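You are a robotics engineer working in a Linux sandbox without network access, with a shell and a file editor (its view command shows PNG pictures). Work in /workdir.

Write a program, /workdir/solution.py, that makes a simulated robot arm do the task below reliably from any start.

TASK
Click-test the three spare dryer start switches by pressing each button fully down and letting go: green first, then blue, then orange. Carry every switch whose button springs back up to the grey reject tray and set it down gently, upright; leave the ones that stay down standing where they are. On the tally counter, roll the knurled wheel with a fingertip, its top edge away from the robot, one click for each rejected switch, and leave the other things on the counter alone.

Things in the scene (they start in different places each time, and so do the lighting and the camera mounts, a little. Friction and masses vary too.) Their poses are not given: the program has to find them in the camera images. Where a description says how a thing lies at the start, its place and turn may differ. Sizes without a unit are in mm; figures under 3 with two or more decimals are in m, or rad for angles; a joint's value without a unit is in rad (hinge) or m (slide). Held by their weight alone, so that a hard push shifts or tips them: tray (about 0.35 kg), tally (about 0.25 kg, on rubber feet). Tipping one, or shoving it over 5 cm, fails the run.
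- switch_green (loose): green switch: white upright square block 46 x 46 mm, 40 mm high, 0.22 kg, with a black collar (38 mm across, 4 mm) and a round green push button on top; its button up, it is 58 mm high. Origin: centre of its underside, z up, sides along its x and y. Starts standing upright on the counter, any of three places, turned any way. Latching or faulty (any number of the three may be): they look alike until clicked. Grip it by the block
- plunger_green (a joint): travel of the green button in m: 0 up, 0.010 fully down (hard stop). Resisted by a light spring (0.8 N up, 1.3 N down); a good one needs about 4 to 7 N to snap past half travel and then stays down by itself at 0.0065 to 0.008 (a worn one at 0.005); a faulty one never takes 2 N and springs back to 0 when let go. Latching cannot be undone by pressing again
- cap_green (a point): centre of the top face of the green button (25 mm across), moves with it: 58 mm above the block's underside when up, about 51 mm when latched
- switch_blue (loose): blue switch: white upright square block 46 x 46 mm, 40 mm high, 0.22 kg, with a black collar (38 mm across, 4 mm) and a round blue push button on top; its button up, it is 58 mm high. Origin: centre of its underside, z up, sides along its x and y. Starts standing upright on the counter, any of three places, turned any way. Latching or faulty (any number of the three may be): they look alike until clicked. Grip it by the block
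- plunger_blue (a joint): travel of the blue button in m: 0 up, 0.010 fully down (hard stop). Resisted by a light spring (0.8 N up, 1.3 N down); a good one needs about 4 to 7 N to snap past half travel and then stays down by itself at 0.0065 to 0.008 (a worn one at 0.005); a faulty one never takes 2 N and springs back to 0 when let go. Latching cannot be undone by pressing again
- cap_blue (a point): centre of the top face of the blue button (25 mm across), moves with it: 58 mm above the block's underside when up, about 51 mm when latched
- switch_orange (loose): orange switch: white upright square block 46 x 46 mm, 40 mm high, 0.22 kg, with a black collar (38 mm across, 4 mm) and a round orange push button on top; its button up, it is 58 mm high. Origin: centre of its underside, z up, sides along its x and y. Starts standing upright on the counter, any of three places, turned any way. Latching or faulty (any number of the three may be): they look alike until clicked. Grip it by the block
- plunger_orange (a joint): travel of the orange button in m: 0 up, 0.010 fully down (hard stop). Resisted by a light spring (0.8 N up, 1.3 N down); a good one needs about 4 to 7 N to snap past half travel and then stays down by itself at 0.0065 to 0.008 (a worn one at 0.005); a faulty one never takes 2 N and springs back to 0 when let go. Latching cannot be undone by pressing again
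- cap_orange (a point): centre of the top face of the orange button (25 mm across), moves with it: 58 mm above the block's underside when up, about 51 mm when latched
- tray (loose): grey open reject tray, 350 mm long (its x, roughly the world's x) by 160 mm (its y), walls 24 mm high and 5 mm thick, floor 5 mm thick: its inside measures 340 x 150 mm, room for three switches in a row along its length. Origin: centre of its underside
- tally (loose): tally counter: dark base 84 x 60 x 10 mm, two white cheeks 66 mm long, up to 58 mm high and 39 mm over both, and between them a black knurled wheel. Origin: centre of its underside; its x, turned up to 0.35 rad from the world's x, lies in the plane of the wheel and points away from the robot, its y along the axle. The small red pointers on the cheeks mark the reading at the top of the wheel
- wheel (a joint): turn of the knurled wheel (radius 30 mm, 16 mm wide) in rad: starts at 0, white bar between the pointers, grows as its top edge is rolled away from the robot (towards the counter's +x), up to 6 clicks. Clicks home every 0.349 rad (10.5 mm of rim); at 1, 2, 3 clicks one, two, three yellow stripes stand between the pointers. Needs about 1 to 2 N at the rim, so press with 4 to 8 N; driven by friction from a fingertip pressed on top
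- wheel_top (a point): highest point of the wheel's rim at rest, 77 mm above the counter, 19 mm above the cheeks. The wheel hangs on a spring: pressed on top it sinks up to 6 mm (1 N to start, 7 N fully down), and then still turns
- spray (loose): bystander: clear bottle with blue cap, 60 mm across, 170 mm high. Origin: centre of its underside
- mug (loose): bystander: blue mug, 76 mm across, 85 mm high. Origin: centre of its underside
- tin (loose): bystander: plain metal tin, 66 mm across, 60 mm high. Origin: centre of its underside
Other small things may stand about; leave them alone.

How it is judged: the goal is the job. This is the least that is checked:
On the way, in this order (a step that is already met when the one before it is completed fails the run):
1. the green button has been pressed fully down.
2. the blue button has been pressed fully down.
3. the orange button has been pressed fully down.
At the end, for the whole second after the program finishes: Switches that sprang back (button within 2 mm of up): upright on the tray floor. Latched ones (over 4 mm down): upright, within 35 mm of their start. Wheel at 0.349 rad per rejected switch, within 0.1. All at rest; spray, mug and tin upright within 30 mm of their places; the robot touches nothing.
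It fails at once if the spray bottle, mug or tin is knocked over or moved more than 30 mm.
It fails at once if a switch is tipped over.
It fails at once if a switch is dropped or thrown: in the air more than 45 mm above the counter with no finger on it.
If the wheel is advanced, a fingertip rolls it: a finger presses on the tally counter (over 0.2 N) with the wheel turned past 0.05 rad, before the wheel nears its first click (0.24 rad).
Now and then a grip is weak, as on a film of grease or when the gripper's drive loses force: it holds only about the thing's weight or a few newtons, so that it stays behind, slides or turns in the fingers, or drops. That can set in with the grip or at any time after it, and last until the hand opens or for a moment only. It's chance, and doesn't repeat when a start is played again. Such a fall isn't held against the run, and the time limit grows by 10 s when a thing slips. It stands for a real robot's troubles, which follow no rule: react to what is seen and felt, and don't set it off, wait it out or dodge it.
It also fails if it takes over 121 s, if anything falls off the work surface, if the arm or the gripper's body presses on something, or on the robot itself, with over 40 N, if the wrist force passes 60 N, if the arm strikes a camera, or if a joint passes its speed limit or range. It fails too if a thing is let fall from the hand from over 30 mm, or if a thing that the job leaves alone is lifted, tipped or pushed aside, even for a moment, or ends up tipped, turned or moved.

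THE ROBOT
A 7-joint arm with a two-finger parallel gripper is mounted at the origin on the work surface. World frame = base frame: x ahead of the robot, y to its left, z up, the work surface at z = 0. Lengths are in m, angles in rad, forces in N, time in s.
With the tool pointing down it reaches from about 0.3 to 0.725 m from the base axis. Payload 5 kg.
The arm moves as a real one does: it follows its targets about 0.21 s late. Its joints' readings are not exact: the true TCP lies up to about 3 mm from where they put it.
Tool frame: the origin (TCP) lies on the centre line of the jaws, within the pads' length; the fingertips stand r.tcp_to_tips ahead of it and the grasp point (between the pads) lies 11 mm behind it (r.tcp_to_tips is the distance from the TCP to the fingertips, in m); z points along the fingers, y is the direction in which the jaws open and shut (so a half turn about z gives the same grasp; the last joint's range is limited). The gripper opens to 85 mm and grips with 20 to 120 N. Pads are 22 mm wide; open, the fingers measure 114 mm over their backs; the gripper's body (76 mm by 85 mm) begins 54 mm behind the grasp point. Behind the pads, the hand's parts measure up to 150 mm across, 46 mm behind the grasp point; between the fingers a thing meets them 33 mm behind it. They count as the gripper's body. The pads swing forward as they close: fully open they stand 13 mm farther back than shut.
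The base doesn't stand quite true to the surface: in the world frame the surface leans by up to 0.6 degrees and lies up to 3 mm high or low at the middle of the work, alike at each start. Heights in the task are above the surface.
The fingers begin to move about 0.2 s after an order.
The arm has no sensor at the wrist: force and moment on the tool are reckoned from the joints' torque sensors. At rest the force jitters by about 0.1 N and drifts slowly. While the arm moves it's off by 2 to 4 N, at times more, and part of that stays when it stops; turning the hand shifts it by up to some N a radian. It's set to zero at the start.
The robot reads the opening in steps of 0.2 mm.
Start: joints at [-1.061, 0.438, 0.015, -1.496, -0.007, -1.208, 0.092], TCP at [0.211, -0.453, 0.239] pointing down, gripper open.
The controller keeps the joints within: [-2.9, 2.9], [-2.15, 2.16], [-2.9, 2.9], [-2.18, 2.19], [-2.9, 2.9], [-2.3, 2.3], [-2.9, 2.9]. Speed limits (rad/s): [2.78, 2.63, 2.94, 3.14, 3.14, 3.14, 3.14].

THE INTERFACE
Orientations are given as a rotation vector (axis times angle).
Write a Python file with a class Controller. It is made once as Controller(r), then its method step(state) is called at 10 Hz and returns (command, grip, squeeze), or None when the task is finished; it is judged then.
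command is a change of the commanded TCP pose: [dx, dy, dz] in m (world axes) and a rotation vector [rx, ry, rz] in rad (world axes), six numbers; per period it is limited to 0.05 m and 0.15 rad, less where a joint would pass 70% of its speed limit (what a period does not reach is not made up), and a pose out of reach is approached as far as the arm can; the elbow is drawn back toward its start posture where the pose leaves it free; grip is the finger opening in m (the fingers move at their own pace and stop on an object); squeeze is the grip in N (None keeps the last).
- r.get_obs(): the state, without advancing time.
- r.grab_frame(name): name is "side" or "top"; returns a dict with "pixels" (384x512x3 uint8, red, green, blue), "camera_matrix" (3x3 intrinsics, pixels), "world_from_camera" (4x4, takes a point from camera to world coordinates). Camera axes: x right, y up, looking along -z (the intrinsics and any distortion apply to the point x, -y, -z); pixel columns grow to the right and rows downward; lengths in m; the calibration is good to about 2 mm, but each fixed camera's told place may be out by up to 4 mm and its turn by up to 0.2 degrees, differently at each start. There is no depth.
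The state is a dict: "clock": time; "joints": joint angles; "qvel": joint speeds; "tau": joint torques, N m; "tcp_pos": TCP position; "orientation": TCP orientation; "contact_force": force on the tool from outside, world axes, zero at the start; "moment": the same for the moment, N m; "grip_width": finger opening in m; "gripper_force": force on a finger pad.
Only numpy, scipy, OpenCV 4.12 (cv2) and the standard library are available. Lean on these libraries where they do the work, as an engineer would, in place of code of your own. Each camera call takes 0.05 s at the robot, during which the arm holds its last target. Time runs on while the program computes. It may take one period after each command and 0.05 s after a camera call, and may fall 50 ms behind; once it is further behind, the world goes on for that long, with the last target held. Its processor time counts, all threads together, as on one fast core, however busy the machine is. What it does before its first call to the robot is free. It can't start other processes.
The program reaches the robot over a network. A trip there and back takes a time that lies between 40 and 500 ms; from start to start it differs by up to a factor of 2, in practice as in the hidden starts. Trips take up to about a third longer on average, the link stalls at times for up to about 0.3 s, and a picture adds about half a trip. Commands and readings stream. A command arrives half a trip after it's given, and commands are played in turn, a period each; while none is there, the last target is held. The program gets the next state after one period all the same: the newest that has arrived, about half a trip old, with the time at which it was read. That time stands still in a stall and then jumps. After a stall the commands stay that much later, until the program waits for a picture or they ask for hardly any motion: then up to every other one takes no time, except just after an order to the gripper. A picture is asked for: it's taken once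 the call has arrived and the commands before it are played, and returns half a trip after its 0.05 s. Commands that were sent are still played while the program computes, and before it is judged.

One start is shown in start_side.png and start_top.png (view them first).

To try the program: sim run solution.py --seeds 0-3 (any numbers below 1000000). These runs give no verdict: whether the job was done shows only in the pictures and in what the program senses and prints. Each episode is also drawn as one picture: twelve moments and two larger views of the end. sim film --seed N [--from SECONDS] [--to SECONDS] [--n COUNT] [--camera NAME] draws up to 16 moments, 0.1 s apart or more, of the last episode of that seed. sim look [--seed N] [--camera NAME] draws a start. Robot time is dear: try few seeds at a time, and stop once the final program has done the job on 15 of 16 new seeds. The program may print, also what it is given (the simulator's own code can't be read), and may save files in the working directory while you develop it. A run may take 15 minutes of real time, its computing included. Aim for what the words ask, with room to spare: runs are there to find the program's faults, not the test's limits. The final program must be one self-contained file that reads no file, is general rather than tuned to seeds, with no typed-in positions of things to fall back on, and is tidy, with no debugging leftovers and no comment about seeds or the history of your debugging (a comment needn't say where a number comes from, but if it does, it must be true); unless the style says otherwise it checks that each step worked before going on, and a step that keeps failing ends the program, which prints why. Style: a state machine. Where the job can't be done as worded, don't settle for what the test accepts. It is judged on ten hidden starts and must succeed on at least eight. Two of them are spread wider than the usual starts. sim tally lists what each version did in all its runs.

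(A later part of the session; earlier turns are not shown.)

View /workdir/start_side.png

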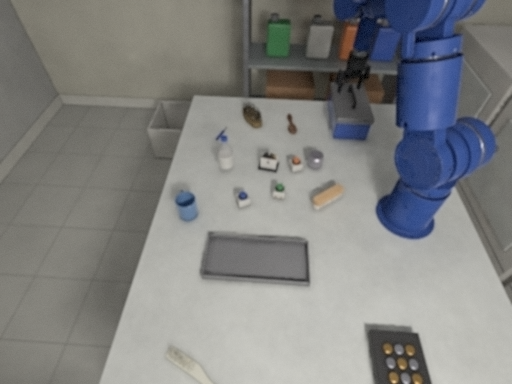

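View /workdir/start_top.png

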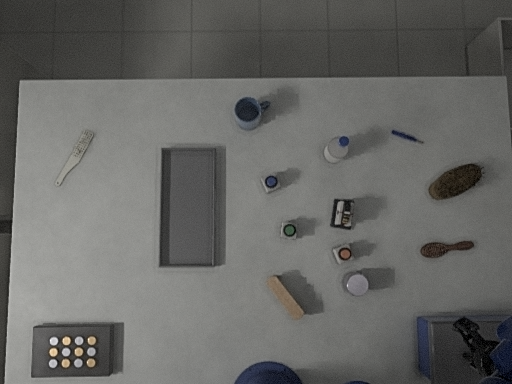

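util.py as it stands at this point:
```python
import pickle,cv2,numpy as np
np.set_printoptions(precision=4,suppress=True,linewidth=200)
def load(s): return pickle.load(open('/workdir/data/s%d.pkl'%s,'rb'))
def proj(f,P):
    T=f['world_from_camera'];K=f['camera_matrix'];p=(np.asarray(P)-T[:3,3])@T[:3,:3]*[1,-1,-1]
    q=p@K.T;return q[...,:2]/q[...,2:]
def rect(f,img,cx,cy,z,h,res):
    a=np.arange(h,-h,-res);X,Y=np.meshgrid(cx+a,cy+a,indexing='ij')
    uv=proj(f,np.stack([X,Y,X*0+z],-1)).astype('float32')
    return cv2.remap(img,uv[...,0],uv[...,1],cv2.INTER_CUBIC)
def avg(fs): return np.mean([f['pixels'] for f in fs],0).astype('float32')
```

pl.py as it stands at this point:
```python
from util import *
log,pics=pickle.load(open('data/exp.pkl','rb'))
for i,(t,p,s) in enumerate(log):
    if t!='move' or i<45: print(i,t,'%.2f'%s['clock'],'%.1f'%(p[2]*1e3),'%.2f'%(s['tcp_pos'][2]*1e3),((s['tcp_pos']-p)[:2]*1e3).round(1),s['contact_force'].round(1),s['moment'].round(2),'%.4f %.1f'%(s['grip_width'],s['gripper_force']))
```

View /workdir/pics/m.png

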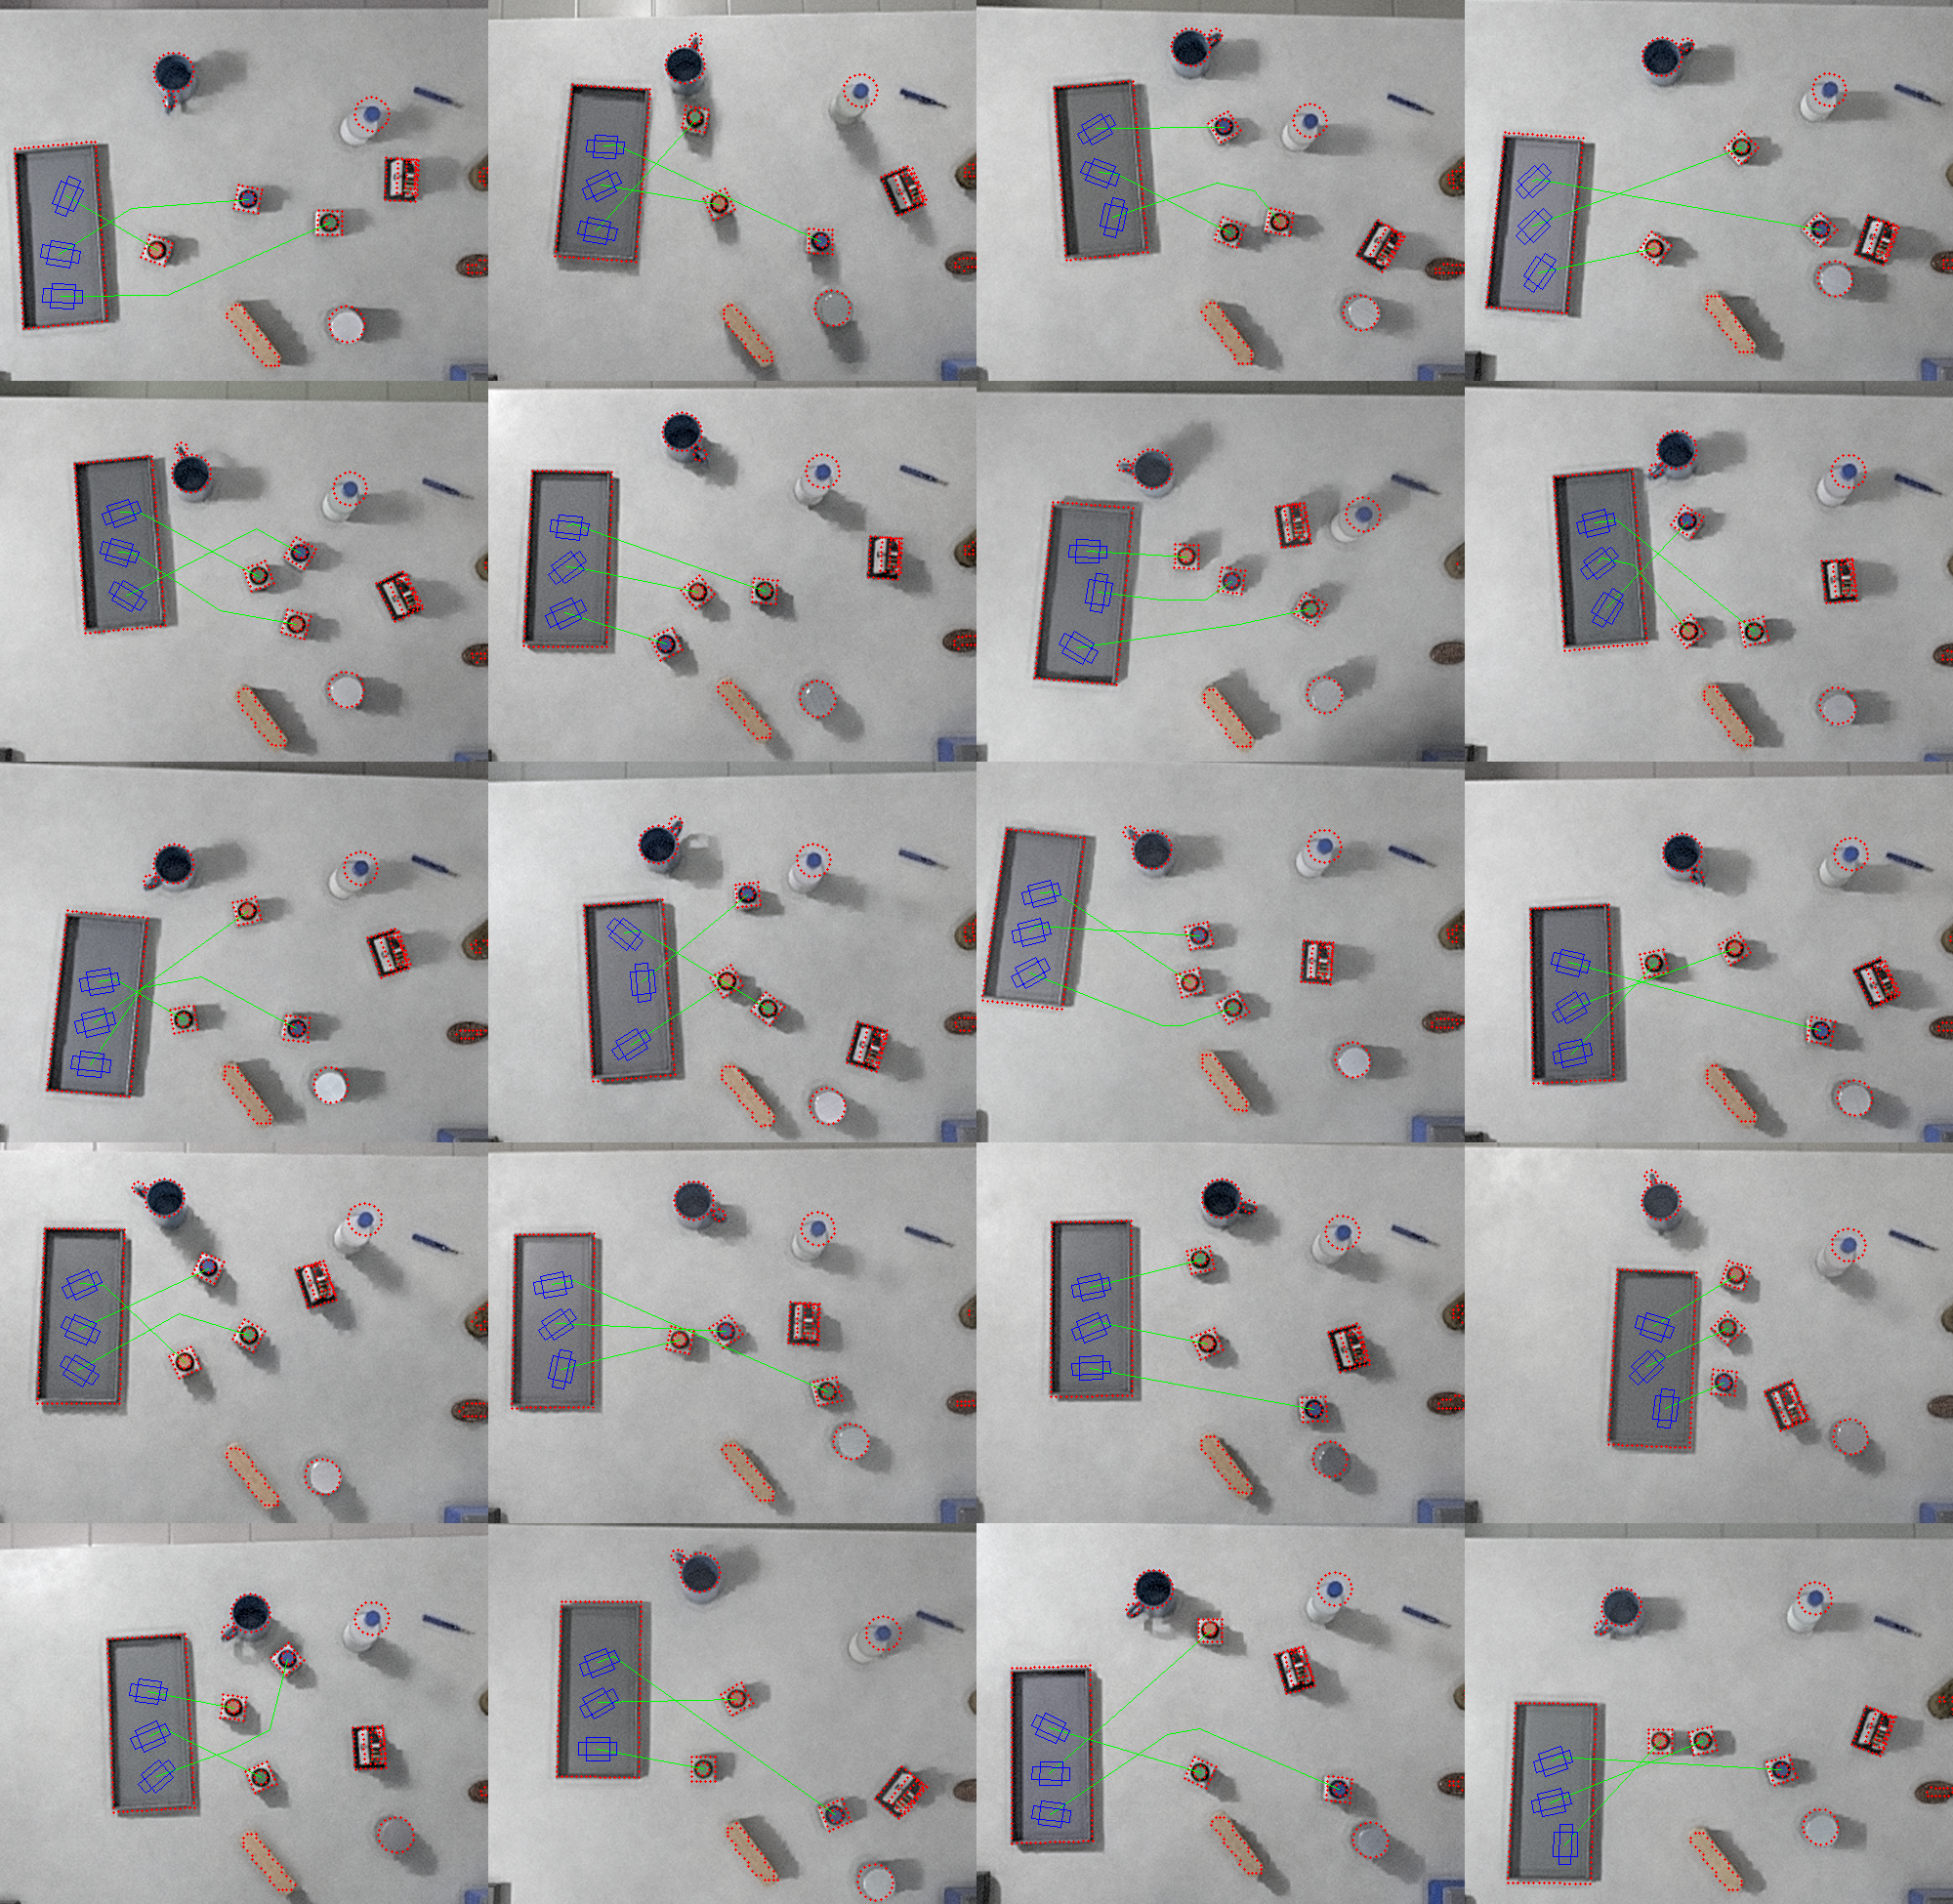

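```bash
cd /workdir; mkdir -p logs; cat > devtail.py <<'E'

import pickle
_Base=Controller
class _R:
    def __init__(s,r,o): s.r=r;s.o=o;s.tcp_to_tips=r.tcp_to_tips
    def grab_frame(s,n):
        f=s.r.grab_frame(n);pickle.dump(('pic',n,f),s.o.f);return f
class Controller(_Base):
    def __init__(s,r):
        s.f=open('/workdir/logs/last.pkl','wb');super().__init__(_R(r,s))
    def step(s,st):
        c=super().step(st)
        g=s.machine.gi_yieldfrom
        pickle.dump(('st',g.__name__ if g else '',s.arm.target.copy(),s.arm.opening,dict(st)),s.f);s.f.flush()
        return c
E
cat > go.sh <<'E'
#!/bin/bash
cat ${SRC:-solution.py} devtail.py > dev.py
for s in "$@"; do sim run dev.py --seeds $s | grep -v '^1 run\|printed'; cp logs/last.pkl logs/$s.pkl; cp logs/last.pkl logs/all_${s}_$(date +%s).pkl; done
E
chmod +x go.sh; cat > pl.py <<'E'
from util import *
import sys
def read(s):
    f=open('logs/%s.pkl'%s,'rb');L=[]
    while 1:
        try:L.append(pickle.load(f))
        except Exception:return L
if __name__=='__main__':
  a,b=map(float,sys.argv[2:4]);k=int(sys.argv[4]) if len(sys.argv)>4 else 1
  for r in [r for r in read(sys.argv[1]) if r[0]=='st'][::k]:
    _,t,p,o,s=r
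    if a<=s['clock']<=b: print(t,'%.2f'%s['clock'],'cmd %.1f %.1f %.1f'%tuple(p*1e3),'| %.1f %.1f %.1f'%tuple(s['tcp_pos']*1e3),'| F %.1f %.1f %.1f'%tuple(s['contact_force']),'| %.0f %.1f %.2f'%(o*1e3,s['grip_width']*1e3,s['gripper_force']))
E
./go.sh 0
```

```text
seed 0: ran (76.26 s, 1.37 s of it while the program computed)
  peaks (forces smoothed over 0.04 s; joint_speed as a share of its limit): {'wrist_N': 33.03, 'joint_speed': 0.37}
      9.4 s  green sprang back
     15.3 s  blue sprang back
     22.1 s  orange latched
     35.9 s  blue is set down
     48.0 s  green is set down
     62.9 s  seen: tally at 0.09 clicks, in the tray: green, blue
     73.4 s  seen: tally at 1.83 clicks, in the tray: green, blue
     73.4 s  done
seed 0 drawn, picture: /workdir/pics/film_23_0.png
```

```bash
cd /workdir; python3 pl.py 0 5 10.5 2; echo; python3 pl.py 0 22 37 2; echo;  python3 pl.py 0 52 61; echo; python3 pl.py 0 65 72 2
```

View /workdir/pics/film_23_0.png

```text
click 5.03 cmd 502.8 -199.2 66.4 | 502.3 -199.4 72.4 | F -1.0 0.3 -0.9 | 0 0.0 0.00
click 5.17 cmd 502.8 -199.2 64.8 | 502.4 -199.3 71.4 | F -1.6 -0.6 -0.0 | 0 0.0 0.00
click 5.39 cmd 502.8 -199.2 63.2 | 502.6 -199.4 69.7 | F -0.6 0.6 -0.3 | 0 0.0 0.00
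click 5.64 cmd 502.8 -199.2 61.6 | 502.8 -199.5 67.8 | F -1.1 0.3 -1.0 | 0 0.0 0.00
click 5.77 cmd 502.8 -199.2 60.0 | 502.9 -199.5 66.8 | F -0.6 0.3 -0.6 | 0 0.0 0.00
click 6.06 cmd 502.8 -199.2 58.7 | 503.1 -199.6 64.6 | F -0.6 1.2 -0.3 | 0 0.0 0.35
click 6.19 cmd 502.8 -199.2 56.1 | 503.3 -199.6 63.6 | F -0.5 0.9 -0.4 | 0 -0.0 0.37
click 6.46 cmd 502.8 -199.2 54.4 | 503.6 -199.7 61.6 | F -1.0 1.1 0.6 | 0 -0.0 0.42
click 6.63 cmd 502.8 -199.2 54.4 | 503.7 -199.8 60.4 | F -1.6 1.1 0.7 | 0 -0.0 0.45
click 6.85 cmd 502.8 -199.2 54.4 | 504.1 -199.9 58.6 | F -1.5 1.5 -0.5 | 0 -0.0 0.52
click 7.03 cmd 502.8 -199.2 54.4 | 503.3 -199.6 56.1 | F -0.2 -0.5 -0.7 | 0 0.0 0.57
click 7.24 cmd 502.8 -199.2 54.4 | 503.0 -199.5 55.0 | F 0.4 1.2 0.5 | 0 0.0 0.57
click 7.43 cmd 502.8 -199.2 54.4 | 502.9 -199.5 55.0 | F 0.6 0.5 0.3 | 0 0.0 0.57
click 7.59 cmd 502.8 -199.2 54.4 | 502.7 -199.4 54.8 | F 1.3 1.1 0.2 | 0 0.0 0.58
click 7.86 cmd 502.8 -199.2 53.7 | 502.5 -199.4 54.7 | F 2.2 1.2 1.7 | 0 0.0 1.31
click 8.03 cmd 502.8 -199.2 53.7 | 502.5 -199.4 54.7 | F 2.5 1.1 3.0 | 0 0.0 1.92
click 8.27 cmd 502.8 -199.2 58.3 | 502.3 -199.4 54.6 | F 2.6 0.9 4.9 | 0 0.0 2.74
click 8.44 cmd 502.8 -199.2 63.0 | 502.2 -199.3 54.4 | F 3.4 0.7 10.9 | 0 0.0 5.53
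click 8.65 cmd 502.8 -199.2 63.0 | 502.1 -199.3 54.4 | F 4.2 0.6 13.2 | 0 0.0 6.70
click 8.82 cmd 502.8 -199.2 63.0 | 502.0 -199.3 54.4 | F 4.0 0.4 12.6 | 0 0.0 6.48
click 9.06 cmd 502.8 -199.2 63.0 | 501.2 -199.0 54.7 | F -0.1 -0.7 2.6 | 0 0.0 1.78
click 9.25 cmd 502.8 -199.2 63.0 | 500.4 -198.5 58.0 | F -1.7 0.3 0.8 | 0 -0.0 0.42
click 9.45 cmd 502.8 -199.2 66.4 | 502.8 -199.1 62.4 | F -2.0 0.2 -0.7 | 0 -0.0 0.36
click 9.66 cmd 502.8 -199.2 81.6 | 502.8 -199.7 63.1 | F -0.8 -0.4 -0.4 | 0 0.0 0.36
click 9.78 cmd 505.2 -194.1 85.0 | 502.7 -199.8 63.2 | F -0.7 -1.0 -0.5 | 0 0.0 0.36
click 10.04 cmd 519.3 -160.2 85.0 | 502.1 -199.7 66.6 | F -1.5 1.0 -1.3 | 0 0.0 0.00
click 10.26 cmd 535.7 -109.6 85.0 | 503.3 -200.0 80.3 | F -0.6 -0.7 -0.4 | 0 0.0 0.00
click 10.44 cmd 546.2 -62.7 85.0 | 505.4 -195.6 85.6 | F -1.1 0.4 -1.2 | 0 0.0 0.00

click 22.03 cmd 452.4 132.5 62.7 | 452.1 131.9 62.4 | F -2.0 1.2 -0.6 | 0 0.0 0.00
pick 22.15 cmd 452.4 132.5 73.9 | 452.2 132.0 62.7 | F -1.7 0.9 -0.9 | 0 0.0 0.00
pick 22.46 cmd 452.4 132.5 85.0 | 452.3 132.1 63.0 | F -1.4 1.5 -0.6 | 0 0.0 0.00
pick 22.61 cmd 459.2 124.6 85.0 | 452.2 132.1 63.1 | F -1.7 1.0 -1.1 | 78 0.0 0.00
pick 22.77 cmd 476.1 103.1 85.0 | 451.8 131.9 67.2 | F -0.4 1.0 -1.1 | 78 0.0 0.00
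pick 23.03 cmd 497.6 71.5 85.0 | 453.4 132.8 83.0 | F -1.4 -1.0 -0.7 | 78 0.0 0.00
pick 23.21 cmd 518.6 34.2 85.0 | 453.7 131.9 85.8 | F -2.4 2.7 0.3 | 78 5.9 0.00
pick 23.43 cmd 535.3 -2.5 85.0 | 467.0 114.9 89.3 | F -2.7 1.4 0.2 | 78 39.4 0.00
pick 23.66 cmd 545.8 -30.7 85.0 | 488.9 86.9 91.1 | F -1.9 0.1 -1.2 | 78 72.3 0.00
pick 23.85 cmd 549.5 -42.0 85.0 | 509.0 53.8 90.8 | F -2.7 0.3 -0.6 | 78 78.0 0.00
pick 24.04 cmd 549.5 -42.0 79.1 | 527.1 18.1 90.8 | F -3.6 -0.2 -1.7 | 78 78.0 0.00
pick 24.06 cmd 549.5 -42.0 64.8 | 528.5 15.1 90.9 | F -4.6 -0.9 -1.6 | 78 78.0 0.00
pick 24.45 cmd 549.5 -42.0 46.8 | 548.5 -37.7 90.6 | F -6.2 -1.3 -2.2 | 78 78.0 0.00
pick 24.65 cmd 549.5 -42.0 30.1 | 549.9 -42.4 88.4 | F -5.9 -0.2 0.5 | 78 78.0 0.00
pick 24.82 cmd 549.5 -42.0 19.4 | 547.7 -41.9 81.2 | F -4.9 -1.0 -0.7 | 78 78.0 0.00
pick 25.07 cmd 549.5 -42.0 17.8 | 552.5 -42.7 64.5 | F -4.7 -0.5 -1.0 | 78 78.0 0.00
pick 25.26 cmd 549.5 -42.0 17.8 | 550.5 -42.5 46.8 | F -5.0 -1.0 -0.7 | 0 78.0 0.00
pick 25.46 cmd 549.5 -42.0 17.8 | 549.7 -42.1 30.5 | F -5.4 -1.1 -1.2 | 0 78.0 0.00
pick 25.64 cmd 549.5 -42.0 17.8 | 549.3 -42.3 21.3 | F -4.7 -0.6 -0.2 | 0 78.0 0.00
pick 25.78 cmd 549.5 -42.0 17.8 | 548.8 -42.3 18.9 | F -5.3 -0.8 1.5 | 0 78.0 0.00
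pick 26.05 cmd 549.5 -42.0 17.8 | 547.4 -42.3 17.8 | F -4.7 -0.6 1.6 | 0 65.3 0.00
carry 26.27 cmd 549.5 -42.0 20.0 | 548.3 -42.2 17.9 | F -5.4 -1.2 -4.6 | 0 45.7 20.99
carry 26.44 cmd 549.5 -42.0 33.6 | 549.0 -42.2 17.9 | F -6.0 -1.9 -3.9 | 0 45.7 20.99
carry 26.60 cmd 549.5 -42.0 49.9 | 549.6 -42.3 18.2 | F -6.1 -2.2 -4.2 | 0 45.7 20.99
carry 26.85 cmd 549.5 -42.0 57.8 | 550.0 -42.3 18.3 | F -6.2 -2.6 -4.5 | 0 45.7 20.99
carry 26.92 cmd 549.5 -42.0 57.8 | 550.2 -42.3 18.6 | F -6.0 -2.3 -4.5 | 0 45.7 20.98
carry 27.26 cmd 549.5 -42.0 57.8 | 548.1 -42.2 31.8 | F -3.9 -1.1 -4.7 | 0 45.7 20.97
carry 27.47 cmd 549.2 -39.0 57.8 | 550.8 -42.4 51.5 | F -6.5 -0.9 -2.8 | 0 45.7 20.99
carry 27.67 cmd 547.4 -17.3 57.8 | 550.0 -42.3 57.3 | F -5.4 -0.6 -4.1 | 0 45.7 20.99
carry 27.84 cmd 544.2 19.6 57.8 | 549.4 -42.3 57.8 | F -5.9 -0.8 -4.1 | 0 45.7 20.99
carry 28.07 cmd 540.4 64.9 57.8 | 549.6 -42.2 58.3 | F -5.6 -1.0 -3.9 | 0 45.7 20.99
carry 28.19 cmd 536.4 111.9 57.8 | 549.4 -40.1 58.4 | F -5.0 -2.0 -4.8 | 0 45.7 20.98
carry 28.42 cmd 532.8 153.8 57.8 | 549.4 -20.1 59.5 | F -5.0 -1.6 -3.7 | 0 45.7 20.98
carry 28.42 cmd 530.2 184.0 57.8 | 549.4 -20.1 59.5 | F -5.0 -1.6 -3.7 | 0 45.7 20.98
carry 28.82 cmd 529.3 195.5 57.8 | 540.9 58.1 59.5 | F -6.3 -0.6 -4.9 | 0 45.7 20.99
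carry 29.06 cmd 518.9 203.0 57.8 | 536.2 114.0 61.5 | F -5.7 -0.5 -3.9 | 0 45.7 20.99
carry 29.24 cmd 492.6 222.2 57.8 | 534.7 152.0 63.8 | F -3.8 -1.0 -3.7 | 0 45.7 20.99
carry 29.45 cmd 457.4 247.8 57.8 | 531.3 181.2 62.0 | F -4.7 -0.9 -3.9 | 0 45.7 20.99
carry 29.65 cmd 420.4 274.7 57.8 | 528.9 191.4 58.9 | F -4.1 -1.8 -5.5 | 0 45.7 20.98
carry 29.81 cmd 388.7 297.7 57.8 | 520.5 199.4 56.6 | F -4.7 -1.0 -4.4 | 0 45.7 20.98
carry 30.02 cmd 369.5 311.7 57.8 | 492.9 221.7 54.9 | F -4.3 -1.3 -3.9 | 0 45.7 20.98
carry 30.15 cmd 366.8 313.7 57.8 | 472.8 237.1 56.8 | F -4.5 -0.9 -4.0 | 0 45.7 20.98
carry 30.43 cmd 366.8 313.7 57.8 | 421.6 274.1 56.8 | F -4.2 -1.1 -3.6 | 0 45.7 20.99
carry 30.66 cmd 366.8 313.7 57.8 | 386.6 299.1 57.1 | F -5.5 -0.7 -2.8 | 0 45.7 20.99
set_down 30.84 cmd 366.8 313.7 53.8 | 370.3 311.1 57.4 | F -4.5 -0.3 -3.0 | 0 45.7 20.99
set_down 31.06 cmd 366.8 313.7 44.4 | 367.7 312.6 58.1 | F -4.7 -1.7 -3.9 | 0 45.7 20.98
set_down 31.23 cmd 366.8 313.7 34.1 | 367.5 312.6 58.1 | F -4.2 -1.5 -4.2 | 0 45.7 20.98
set_down 31.41 cmd 366.8 313.7 26.9 | 367.8 313.8 58.2 | F -4.0 -0.8 -3.9 | 0 45.7 20.97
set_down 31.59 cmd 366.8 313.7 25.8 | 368.6 315.1 56.0 | F -5.4 -1.4 -2.6 | 0 45.7 20.98
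set_down 31.82 cmd 366.8 313.7 25.8 | 367.1 313.6 41.8 | F -4.9 -0.8 -2.9 | 0 45.7 20.99
set_down 32.02 cmd 366.8 313.7 25.8 | 366.6 313.1 31.8 | F -4.0 0.3 -2.6 | 0 45.7 20.99
set_down 32.25 cmd 366.8 313.7 25.5 | 366.8 313.3 27.1 | F -5.4 -1.0 -3.4 | 0 45.7 20.99
set_down 32.47 cmd 366.8 313.7 24.9 | 366.9 313.4 26.6 | F -5.5 -0.2 -3.2 | 0 45.7 20.99
set_down 32.65 cmd 366.8 313.7 24.3 | 366.7 313.2 26.4 | F -5.2 -1.8 -2.7 | 0 45.7 20.99
set_down 32.85 cmd 366.8 313.7 23.8 | 366.4 312.9 26.0 | F -6.4 -0.9 -2.1 | 0 45.7 20.99
set_down 33.06 cmd 366.8 313.7 23.2 | 366.5 312.9 25.4 | F -5.9 -0.7 -1.8 | 0 45.7 20.99
set_down 33.26 cmd 366.8 313.7 22.6 | 366.2 312.7 24.8 | F -5.0 -0.9 -2.6 | 0 45.7 20.99
set_down 33.42 cmd 366.8 313.7 22.2 | 366.4 312.9 24.4 | F -4.5 -0.5 -2.6 | 0 45.7 21.00
set_down 33.66 cmd 366.8 313.7 21.6 | 366.1 312.5 23.7 | F -4.9 -0.6 -4.0 | 0 45.7 20.99
set_down 33.87 cmd 366.8 313.7 21.0 | 366.3 312.7 23.1 | F -5.2 -0.8 -2.4 | 0 45.7 20.99
set_down 33.98 cmd 366.8 313.7 20.5 | 366.0 312.5 22.7 | F -5.2 -1.6 -3.4 | 0 45.7 20.99
set_down 34.22 cmd 366.8 313.7 20.3 | 367.0 313.5 22.5 | F -5.1 -1.0 -3.4 | 0 45.7 20.99
set_down 34.39 cmd 366.8 313.7 22.2 | 367.0 313.3 22.1 | F -5.9 -1.4 7.5 | 0 45.7 22.22
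set_down 34.64 cmd 366.8 313.7 22.2 | 367.1 313.4 22.0 | F -9.0 -1.9 21.5 | 64 45.7 23.63
set_down 34.82 cmd 366.8 313.7 22.2 | 367.1 313.4 22.0 | F -11.2 -2.7 31.1 | 64 45.7 24.72
set_down 35.02 cmd 366.8 313.7 22.2 | 367.1 313.4 22.0 | F -10.7 -3.0 24.8 | 64 45.7 24.21
set_down 35.26 cmd 366.8 313.7 26.8 | 367.1 313.4 22.0 | F -5.1 -1.2 -0.4 | 64 63.7 0.00
set_down 35.42 cmd 366.8 313.7 53.6 | 367.0 313.5 21.9 | F -5.1 -1.6 -0.8 | 64 64.0 0.00
set_down 35.60 cmd 366.8 313.7 80.3 | 367.0 313.5 21.9 | F -5.3 -1.8 -0.6 | 64 64.0 0.00
pick 35.87 cmd 366.8 313.7 88.9 | 366.1 312.3 24.3 | F -5.3 -0.8 -1.1 | 78 64.0 0.00
pick 36.06 cmd 366.8 313.7 100.0 | 366.2 313.1 46.6 | F -4.3 0.2 -2.1 | 78 64.0 0.00
pick 36.25 cmd 382.9 297.8 100.0 | 367.8 315.3 73.8 | F -5.7 -0.9 -0.2 | 78 64.0 0.00
pick 36.39 cmd 422.2 252.0 100.0 | 366.7 314.7 83.0 | F -5.5 -1.3 -1.1 | 78 64.0 0.00
pick 36.61 cmd 468.1 178.5 100.0 | 366.3 313.4 93.4 | F -5.9 -0.6 -1.7 | 78 78.0 0.00
pick 36.85 cmd 504.7 84.1 100.0 | 374.8 306.6 100.6 | F -6.1 0.7 0.1 | 78 78.0 0.00

roll 52.08 cmd 578.9 -346.9 86.9 | 574.3 -327.2 90.6 | F -6.0 -2.2 -2.0 | 0 0.0 0.00
roll 52.18 cmd 578.9 -346.9 86.5 | 574.6 -326.8 90.3 | F -5.9 -1.5 -2.8 | 0 0.0 0.00
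roll 52.26 cmd 578.9 -346.9 86.2 | 575.1 -326.2 90.0 | F -5.2 -1.8 -2.9 | 0 0.0 0.00
roll 52.36 cmd 578.9 -346.9 85.9 | 575.2 -325.9 89.7 | F -5.3 -1.9 -2.8 | 0 0.0 0.00
roll 52.53 cmd 578.9 -346.9 85.5 | 575.2 -326.2 89.3 | F -5.5 -2.2 -1.8 | 0 0.0 0.00
roll 52.63 cmd 578.9 -346.9 85.2 | 575.3 -326.2 89.0 | F -4.9 -2.2 -2.1 | 0 0.0 0.00
roll 52.77 cmd 578.9 -346.9 84.9 | 575.4 -326.2 88.7 | F -4.5 -2.0 -2.1 | 0 0.0 0.00
roll 52.84 cmd 578.9 -346.9 84.7 | 575.5 -326.2 88.5 | F -4.1 -2.0 -2.0 | 0 0.0 0.00
roll 52.93 cmd 578.9 -346.9 84.3 | 575.5 -326.2 88.1 | F -4.5 -1.9 -1.5 | 0 0.0 0.00
roll 53.02 cmd 578.9 -346.9 83.8 | 575.3 -326.1 87.1 | F -4.5 -1.1 -0.9 | 0 0.0 0.00
roll 53.16 cmd 578.9 -346.9 83.3 | 575.1 -326.0 86.2 | F -5.2 -0.4 0.5 | 0 0.0 0.00
roll 53.25 cmd 578.9 -346.9 82.8 | 575.2 -326.0 85.9 | F -4.4 -0.9 0.5 | 0 0.0 0.00
roll 53.35 cmd 578.9 -346.9 82.3 | 575.2 -326.0 85.8 | F -4.7 -0.7 0.2 | 0 0.0 0.00
roll 53.43 cmd 578.9 -346.9 81.9 | 575.3 -326.1 85.7 | F -5.1 -0.6 0.5 | 0 0.0 0.00
roll 53.52 cmd 578.9 -346.9 81.7 | 575.3 -326.1 85.5 | F -4.9 -0.6 0.7 | 0 0.0 0.00
roll 53.62 cmd 578.9 -346.9 81.5 | 575.3 -326.1 85.3 | F -5.3 -0.7 -0.1 | 0 0.0 0.00
roll 53.75 cmd 578.9 -346.9 81.0 | 575.3 -326.1 84.5 | F -6.0 -1.7 -0.3 | 0 0.0 0.00
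roll 53.80 cmd 578.9 -346.9 80.5 | 575.2 -326.0 84.0 | F -6.4 -1.6 0.2 | 0 0.0 0.00
roll 53.97 cmd 578.9 -346.9 80.0 | 575.1 -326.0 82.9 | F -5.2 -2.1 -0.1 | 0 0.0 0.00
roll 54.06 cmd 578.9 -346.9 79.5 | 575.2 -326.0 82.7 | F -5.4 -1.9 0.4 | 0 0.0 0.00
roll 54.16 cmd 578.9 -346.9 79.0 | 575.2 -326.0 82.5 | F -5.0 -1.7 1.0 | 0 0.0 0.00
roll 54.27 cmd 578.9 -346.9 78.5 | 575.2 -326.0 82.3 | F -5.5 -1.7 1.4 | 0 0.0 0.00
roll 54.32 cmd 578.9 -346.9 78.3 | 575.2 -326.0 82.1 | F -5.9 -1.2 0.8 | 0 0.0 0.00
roll 54.36 cmd 578.9 -346.9 78.2 | 575.2 -326.1 82.0 | F -6.1 -1.1 0.7 | 0 0.0 0.00
roll 54.54 cmd 578.9 -346.9 77.7 | 575.2 -326.0 81.1 | F -5.3 -0.7 0.6 | 0 0.0 0.00
roll 54.59 cmd 578.9 -346.9 77.2 | 575.2 -326.0 80.9 | F -5.2 -0.8 0.1 | 0 0.0 0.00
roll 54.69 cmd 578.9 -346.9 76.7 | 575.2 -326.0 80.4 | F -5.2 -1.0 -0.0 | 0 0.0 0.00
roll 54.84 cmd 578.9 -346.9 76.2 | 575.2 -326.0 79.7 | F -5.4 -0.6 0.1 | 0 0.0 0.00
roll 54.95 cmd 578.9 -346.9 75.9 | 575.2 -326.0 79.2 | F -6.7 -0.0 -0.3 | 0 0.0 0.00
roll 55.02 cmd 578.9 -346.9 75.9 | 575.2 -326.0 79.0 | F -6.5 -0.3 -0.9 | 0 0.0 0.00
roll 55.12 cmd 578.9 -346.9 75.9 | 575.2 -326.1 78.8 | F -6.4 -0.3 -0.7 | 0 0.0 0.00
roll 55.19 cmd 578.9 -346.9 75.9 | 575.3 -326.1 78.5 | F -5.9 -0.5 -0.9 | 0 0.0 0.00
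roll 55.33 cmd 578.9 -346.9 75.9 | 575.2 -326.0 77.9 | F -5.2 0.3 -0.3 | 0 0.0 0.00
roll 55.42 cmd 578.9 -346.9 75.9 | 575.2 -326.1 77.5 | F -4.9 0.1 -1.0 | 0 0.0 0.00
roll 55.50 cmd 578.9 -346.9 75.9 | 575.2 -326.0 77.0 | F -5.1 -0.3 -0.5 | 0 0.0 0.00
roll 55.66 cmd 578.9 -346.9 75.9 | 575.2 -326.0 76.5 | F -5.0 -1.2 -0.4 | 0 0.0 0.01
roll 55.76 cmd 578.9 -346.9 75.9 | 575.2 -326.0 76.5 | F -5.1 -1.5 -0.0 | 0 0.0 0.04
roll 55.83 cmd 578.9 -346.9 75.9 | 575.2 -326.0 76.4 | F -5.2 -1.4 -0.4 | 0 0.0 0.06
roll 55.92 cmd 578.9 -346.9 75.9 | 575.2 -326.0 76.4 | F -5.3 -1.4 -0.3 | 0 0.0 0.08
roll 56.02 cmd 578.9 -346.9 75.9 | 575.2 -326.0 76.4 | F -5.2 -1.5 -0.2 | 0 0.0 0.10
roll 56.15 cmd 578.9 -346.9 75.9 | 575.2 -326.0 76.3 | F -5.3 -1.7 -0.4 | 0 0.0 0.12
roll 56.25 cmd 578.9 -346.9 75.9 | 575.2 -326.0 76.3 | F -5.4 -1.7 -0.6 | 0 0.0 0.14
roll 56.35 cmd 578.9 -346.9 75.9 | 575.2 -326.0 76.3 | F -5.3 -1.8 -0.7 | 0 0.0 0.15
roll 56.43 cmd 578.9 -346.9 75.0 | 575.2 -326.0 76.3 | F -5.2 -1.7 -0.6 | 0 0.0 0.15
roll 56.56 cmd 578.9 -346.9 73.4 | 575.2 -326.0 76.2 | F -5.1 -1.7 -0.2 | 0 0.0 0.16
roll 56.66 cmd 578.9 -346.9 72.5 | 575.1 -326.0 76.2 | F -5.3 -1.7 -0.2 | 0 0.0 0.16
roll 56.76 cmd 578.9 -346.9 72.5 | 575.1 -326.0 76.2 | F -5.2 -1.6 -0.2 | 0 0.0 0.17
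roll 56.83 cmd 578.9 -346.9 72.5 | 575.1 -326.0 76.2 | F -5.4 -1.7 0.0 | 0 0.0 0.17
roll 56.93 cmd 578.9 -346.9 72.5 | 575.2 -326.0 76.1 | F -5.3 -1.8 -0.0 | 0 0.0 0.19
roll 56.99 cmd 578.9 -346.9 72.5 | 575.2 -326.0 76.1 | F -5.6 -1.5 0.4 | 0 0.0 0.23
roll 57.12 cmd 578.9 -346.9 72.5 | 575.5 -326.2 75.8 | F -5.8 -0.9 1.0 | 0 -0.0 0.40
roll 57.26 cmd 578.9 -346.9 72.5 | 575.5 -326.1 74.4 | F -6.7 -0.8 1.9 | 0 -0.0 0.96
roll 57.36 cmd 578.9 -346.9 72.5 | 575.3 -326.0 73.3 | F -5.5 -0.6 2.6 | 0 -0.0 1.30
roll 57.46 cmd 578.9 -346.9 72.5 | 575.3 -326.0 73.0 | F -5.0 -0.6 2.7 | 0 -0.0 1.39
roll 57.56 cmd 578.9 -346.9 72.5 | 575.3 -326.0 73.0 | F -5.0 -0.6 2.7 | 0 -0.0 1.40
roll 57.62 cmd 578.9 -346.9 72.5 | 575.3 -326.0 73.0 | F -5.2 -0.9 2.6 | 0 -0.0 1.40
roll 57.66 cmd 578.9 -346.9 72.5 | 575.2 -326.0 73.0 | F -5.4 -0.9 2.8 | 0 -0.0 1.40
roll 57.76 cmd 578.9 -346.9 72.5 | 575.3 -326.0 73.0 | F -5.0 -0.8 2.8 | 0 -0.0 1.40
roll 57.89 cmd 578.9 -346.9 72.5 | 575.2 -326.0 72.9 | F -4.9 -0.8 2.8 | 0 -0.0 1.39
roll 58.04 cmd 578.9 -346.9 72.5 | 575.2 -326.0 72.9 | F -4.8 -0.3 2.6 | 0 -0.0 1.38
roll 58.13 cmd 578.9 -346.9 72.5 | 575.2 -326.1 72.9 | F -4.9 -0.4 2.8 | 0 -0.0 1.38
roll 58.26 cmd 579.1 -346.9 72.5 | 575.2 -326.0 72.9 | F -5.1 -0.4 2.8 | 0 -0.0 1.37
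roll 58.32 cmd 579.8 -346.9 72.5 | 575.0 -326.2 72.9 | F -4.8 0.3 2.9 | 0 -0.0 1.34
roll 58.40 cmd 580.8 -347.0 72.5 | 575.1 -326.2 72.9 | F -4.3 -0.0 2.7 | 0 -0.0 1.39
roll 58.56 cmd 582.2 -347.1 72.5 | 575.3 -325.9 72.8 | F -4.3 -0.5 2.9 | 0 -0.0 1.48
roll 58.59 cmd 583.7 -347.2 72.5 | 575.2 -326.0 72.8 | F -4.4 -0.4 2.8 | 0 -0.0 1.47
roll 58.66 cmd 585.5 -347.3 72.5 | 575.2 -326.0 72.8 | F -4.4 -0.4 2.8 | 0 -0.0 1.47
roll 58.85 cmd 587.4 -347.4 72.5 | 575.2 -326.2 72.8 | F -4.7 0.9 1.8 | 0 -0.0 1.45
roll 58.92 cmd 589.3 -347.6 72.5 | 575.1 -326.3 72.8 | F -5.2 1.1 1.8 | 0 -0.0 1.44
roll 59.04 cmd 591.3 -347.7 72.5 | 574.9 -326.4 72.4 | F -4.0 0.2 3.1 | 0 -0.0 1.58
roll 59.14 cmd 593.2 -347.8 72.5 | 576.5 -326.5 71.7 | F -6.9 0.7 3.1 | 0 -0.0 2.35
roll 59.20 cmd 594.9 -348.0 72.5 | 578.1 -326.8 71.9 | F -7.0 1.2 4.1 | 0 -0.0 2.45
roll 59.35 cmd 596.5 -348.1 72.5 | 580.0 -327.6 72.4 | F -6.6 1.1 2.4 | 0 -0.0 2.30
roll 59.44 cmd 597.9 -348.2 72.5 | 581.2 -328.1 72.6 | F -7.2 0.2 2.5 | 0 -0.0 2.23
roll 59.54 cmd 598.9 -348.2 72.5 | 582.9 -328.6 72.8 | F -8.1 -0.3 3.1 | 0 -0.0 2.18
roll 59.66 cmd 599.6 -348.3 72.5 | 584.8 -328.6 72.8 | F -8.3 -0.7 3.0 | 0 -0.0 2.14
roll 59.76 cmd 599.8 -348.3 72.5 | 587.0 -328.1 73.0 | F -7.6 -2.0 2.4 | 0 0.0 2.05
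roll 59.86 cmd 599.8 -348.3 72.5 | 589.2 -327.6 73.0 | F -7.3 -2.0 3.6 | 0 0.0 2.04
roll 59.96 cmd 599.8 -348.3 72.5 | 591.1 -327.3 73.0 | F -6.5 -2.1 2.3 | 0 0.0 2.08
roll 60.06 cmd 599.8 -348.3 72.5 | 592.6 -327.2 72.9 | F -7.1 -1.2 1.9 | 0 -0.0 2.13
roll 60.17 cmd 599.8 -348.3 72.5 | 594.0 -327.3 72.9 | F -6.9 -1.3 1.9 | 0 -0.0 2.14
roll 60.27 cmd 599.8 -348.3 73.5 | 595.0 -327.3 72.9 | F -8.4 -0.6 3.6 | 0 -0.0 2.13
roll 60.37 cmd 599.8 -348.3 75.9 | 595.6 -327.4 72.9 | F -8.7 0.1 2.9 | 0 -0.0 2.13
roll 60.42 cmd 599.8 -348.3 78.8 | 595.8 -327.4 72.9 | F -8.9 -0.1 2.7 | 0 -0.0 2.12
roll 60.56 cmd 599.8 -348.3 81.3 | 596.0 -327.4 73.0 | F -8.3 -0.7 2.4 | 0 -0.0 2.08
roll 60.66 cmd 599.8 -348.3 82.3 | 596.1 -327.4 73.1 | F -8.3 -1.3 2.8 | 0 -0.0 2.05
inspect 60.71 cmd 599.8 -348.3 87.3 | 596.0 -327.4 73.1 | F -8.3 -1.5 2.7 | 0 -0.0 2.02
inspect 60.86 cmd 599.8 -348.3 100.7 | 595.8 -327.2 73.5 | F -6.9 -3.0 2.1 | 0 0.0 1.76
inspect 60.96 cmd 599.8 -348.3 119.5 | 595.5 -326.8 73.9 | F -5.0 -1.4 2.2 | 0 -0.0 0.93

roll 65.01 cmd 509.1 -400.3 156.3 | 241.6 -437.4 227.4 | F -2.1 -0.6 -0.8 | 0 0.0 0.00
roll 65.20 cmd 572.1 -365.1 135.6 | 303.4 -435.8 206.3 | F -3.3 0.9 -1.6 | 0 0.0 0.00
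roll 65.30 cmd 596.3 -348.9 115.0 | 344.7 -432.8 196.4 | F -2.5 -0.7 0.1 | 0 0.0 0.00
roll 65.57 cmd 596.3 -348.9 102.5 | 463.9 -401.9 168.9 | F -2.9 -0.2 -0.3 | 0 0.0 0.00
roll 65.80 cmd 596.3 -348.9 89.9 | 549.4 -359.6 143.7 | F -4.7 -0.8 0.6 | 0 0.0 0.00
roll 65.93 cmd 596.3 -348.9 88.9 | 579.1 -340.1 128.9 | F -4.5 0.5 -1.6 | 0 0.0 0.00
roll 66.21 cmd 596.3 -348.9 86.4 | 589.6 -328.2 110.6 | F -5.5 -0.0 1.1 | 0 0.0 0.00
roll 66.41 cmd 596.3 -348.9 83.0 | 595.3 -328.2 98.5 | F -4.5 -1.1 -1.5 | 0 0.0 0.00
roll 66.58 cmd 596.3 -348.9 79.3 | 592.2 -329.5 91.4 | F -4.8 -1.2 -1.0 | 0 0.0 0.00
roll 66.76 cmd 596.3 -348.9 75.9 | 593.0 -329.0 89.9 | F -5.0 -0.4 -1.1 | 0 0.0 0.00
roll 67.00 cmd 596.3 -348.9 73.4 | 592.7 -328.4 85.5 | F -4.9 -0.8 -0.8 | 0 0.0 0.00
roll 67.13 cmd 596.3 -348.9 72.5 | 592.6 -328.2 82.9 | F -4.3 -0.6 0.1 | 0 0.0 0.00
roll 67.40 cmd 596.3 -348.9 72.5 | 592.6 -328.1 78.1 | F -5.1 -1.3 0.3 | 0 0.0 0.00
roll 67.55 cmd 596.3 -348.9 72.5 | 592.5 -328.1 75.8 | F -5.7 -2.0 0.3 | 0 0.0 0.49
roll 67.80 cmd 596.3 -348.9 72.5 | 592.5 -328.1 73.6 | F -4.6 -1.0 2.6 | 0 -0.0 1.40
roll 68.01 cmd 596.3 -348.9 72.5 | 592.2 -328.0 73.0 | F -6.2 -1.4 3.5 | 0 -0.0 1.62
roll 68.17 cmd 596.3 -348.9 72.5 | 591.9 -327.8 72.6 | F -6.1 -1.3 3.5 | 0 0.0 1.70
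roll 68.38 cmd 596.3 -348.9 72.5 | 591.5 -327.6 72.3 | F -5.4 -2.9 3.0 | 0 0.0 1.78
roll 68.57 cmd 596.3 -348.9 72.5 | 591.2 -327.4 72.0 | F -5.4 -3.7 3.1 | 0 0.0 1.73
roll 68.80 cmd 597.1 -349.0 72.5 | 592.2 -327.8 72.6 | F -7.3 -0.5 2.4 | 0 0.0 1.76
roll 68.97 cmd 599.4 -349.2 72.5 | 592.5 -327.8 72.8 | F -7.5 -0.5 2.3 | 0 0.0 1.73
roll 69.18 cmd 602.6 -349.6 72.5 | 592.6 -327.9 72.9 | F -7.2 -0.7 2.2 | 0 0.0 1.72
roll 69.40 cmd 606.2 -350.0 72.5 | 593.5 -328.2 73.0 | F -8.3 0.8 2.4 | 0 -0.0 1.88
roll 69.50 cmd 609.9 -350.4 72.5 | 594.9 -328.5 73.1 | F -6.0 0.2 1.5 | 0 -0.0 1.86
roll 69.78 cmd 613.1 -350.8 72.5 | 597.6 -329.3 73.1 | F -5.3 2.5 2.8 | 0 -0.0 2.18
roll 69.95 cmd 615.3 -351.0 72.5 | 598.8 -330.7 73.2 | F -6.8 2.5 4.3 | 0 -0.0 2.53
roll 70.17 cmd 616.2 -351.1 72.5 | 603.4 -330.1 73.1 | F -5.7 1.9 4.3 | 0 -0.0 2.47
roll 70.39 cmd 616.2 -351.1 72.5 | 607.5 -330.3 73.0 | F -4.9 1.3 5.7 | 0 -0.0 2.45
roll 70.58 cmd 616.2 -351.1 72.5 | 610.4 -330.5 73.1 | F -4.7 -0.0 5.9 | 0 -0.0 2.40
roll 70.81 cmd 616.2 -351.1 75.9 | 612.0 -330.6 73.0 | F -6.2 -1.8 5.3 | 0 0.0 2.42
roll 71.00 cmd 616.2 -351.1 81.3 | 612.4 -330.5 73.0 | F -6.1 -2.9 4.5 | 0 0.0 2.36
inspect 71.13 cmd 616.2 -351.1 87.3 | 612.5 -330.4 73.2 | F -5.8 -3.2 4.0 | 0 0.0 2.29
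inspect 71.36 cmd 616.2 -351.1 119.5 | 611.8 -330.3 74.0 | F -5.6 -3.5 3.8 | 0 0.0 1.87
inspect 71.59 cmd 616.2 -351.1 162.8 | 610.5 -330.3 75.8 | F -5.3 -2.3 0.9 | 0 0.0 0.97
inspect 71.81 cmd 616.2 -351.1 194.9 | 611.1 -329.8 87.8 | F -4.3 -1.3 -2.5 | 0 0.0 0.00
inspect 71.99 cmd 610.4 -355.1 200.0 | 612.5 -329.6 116.1 | F -5.0 -1.1 -1.0 | 0 0.0 0.00
```

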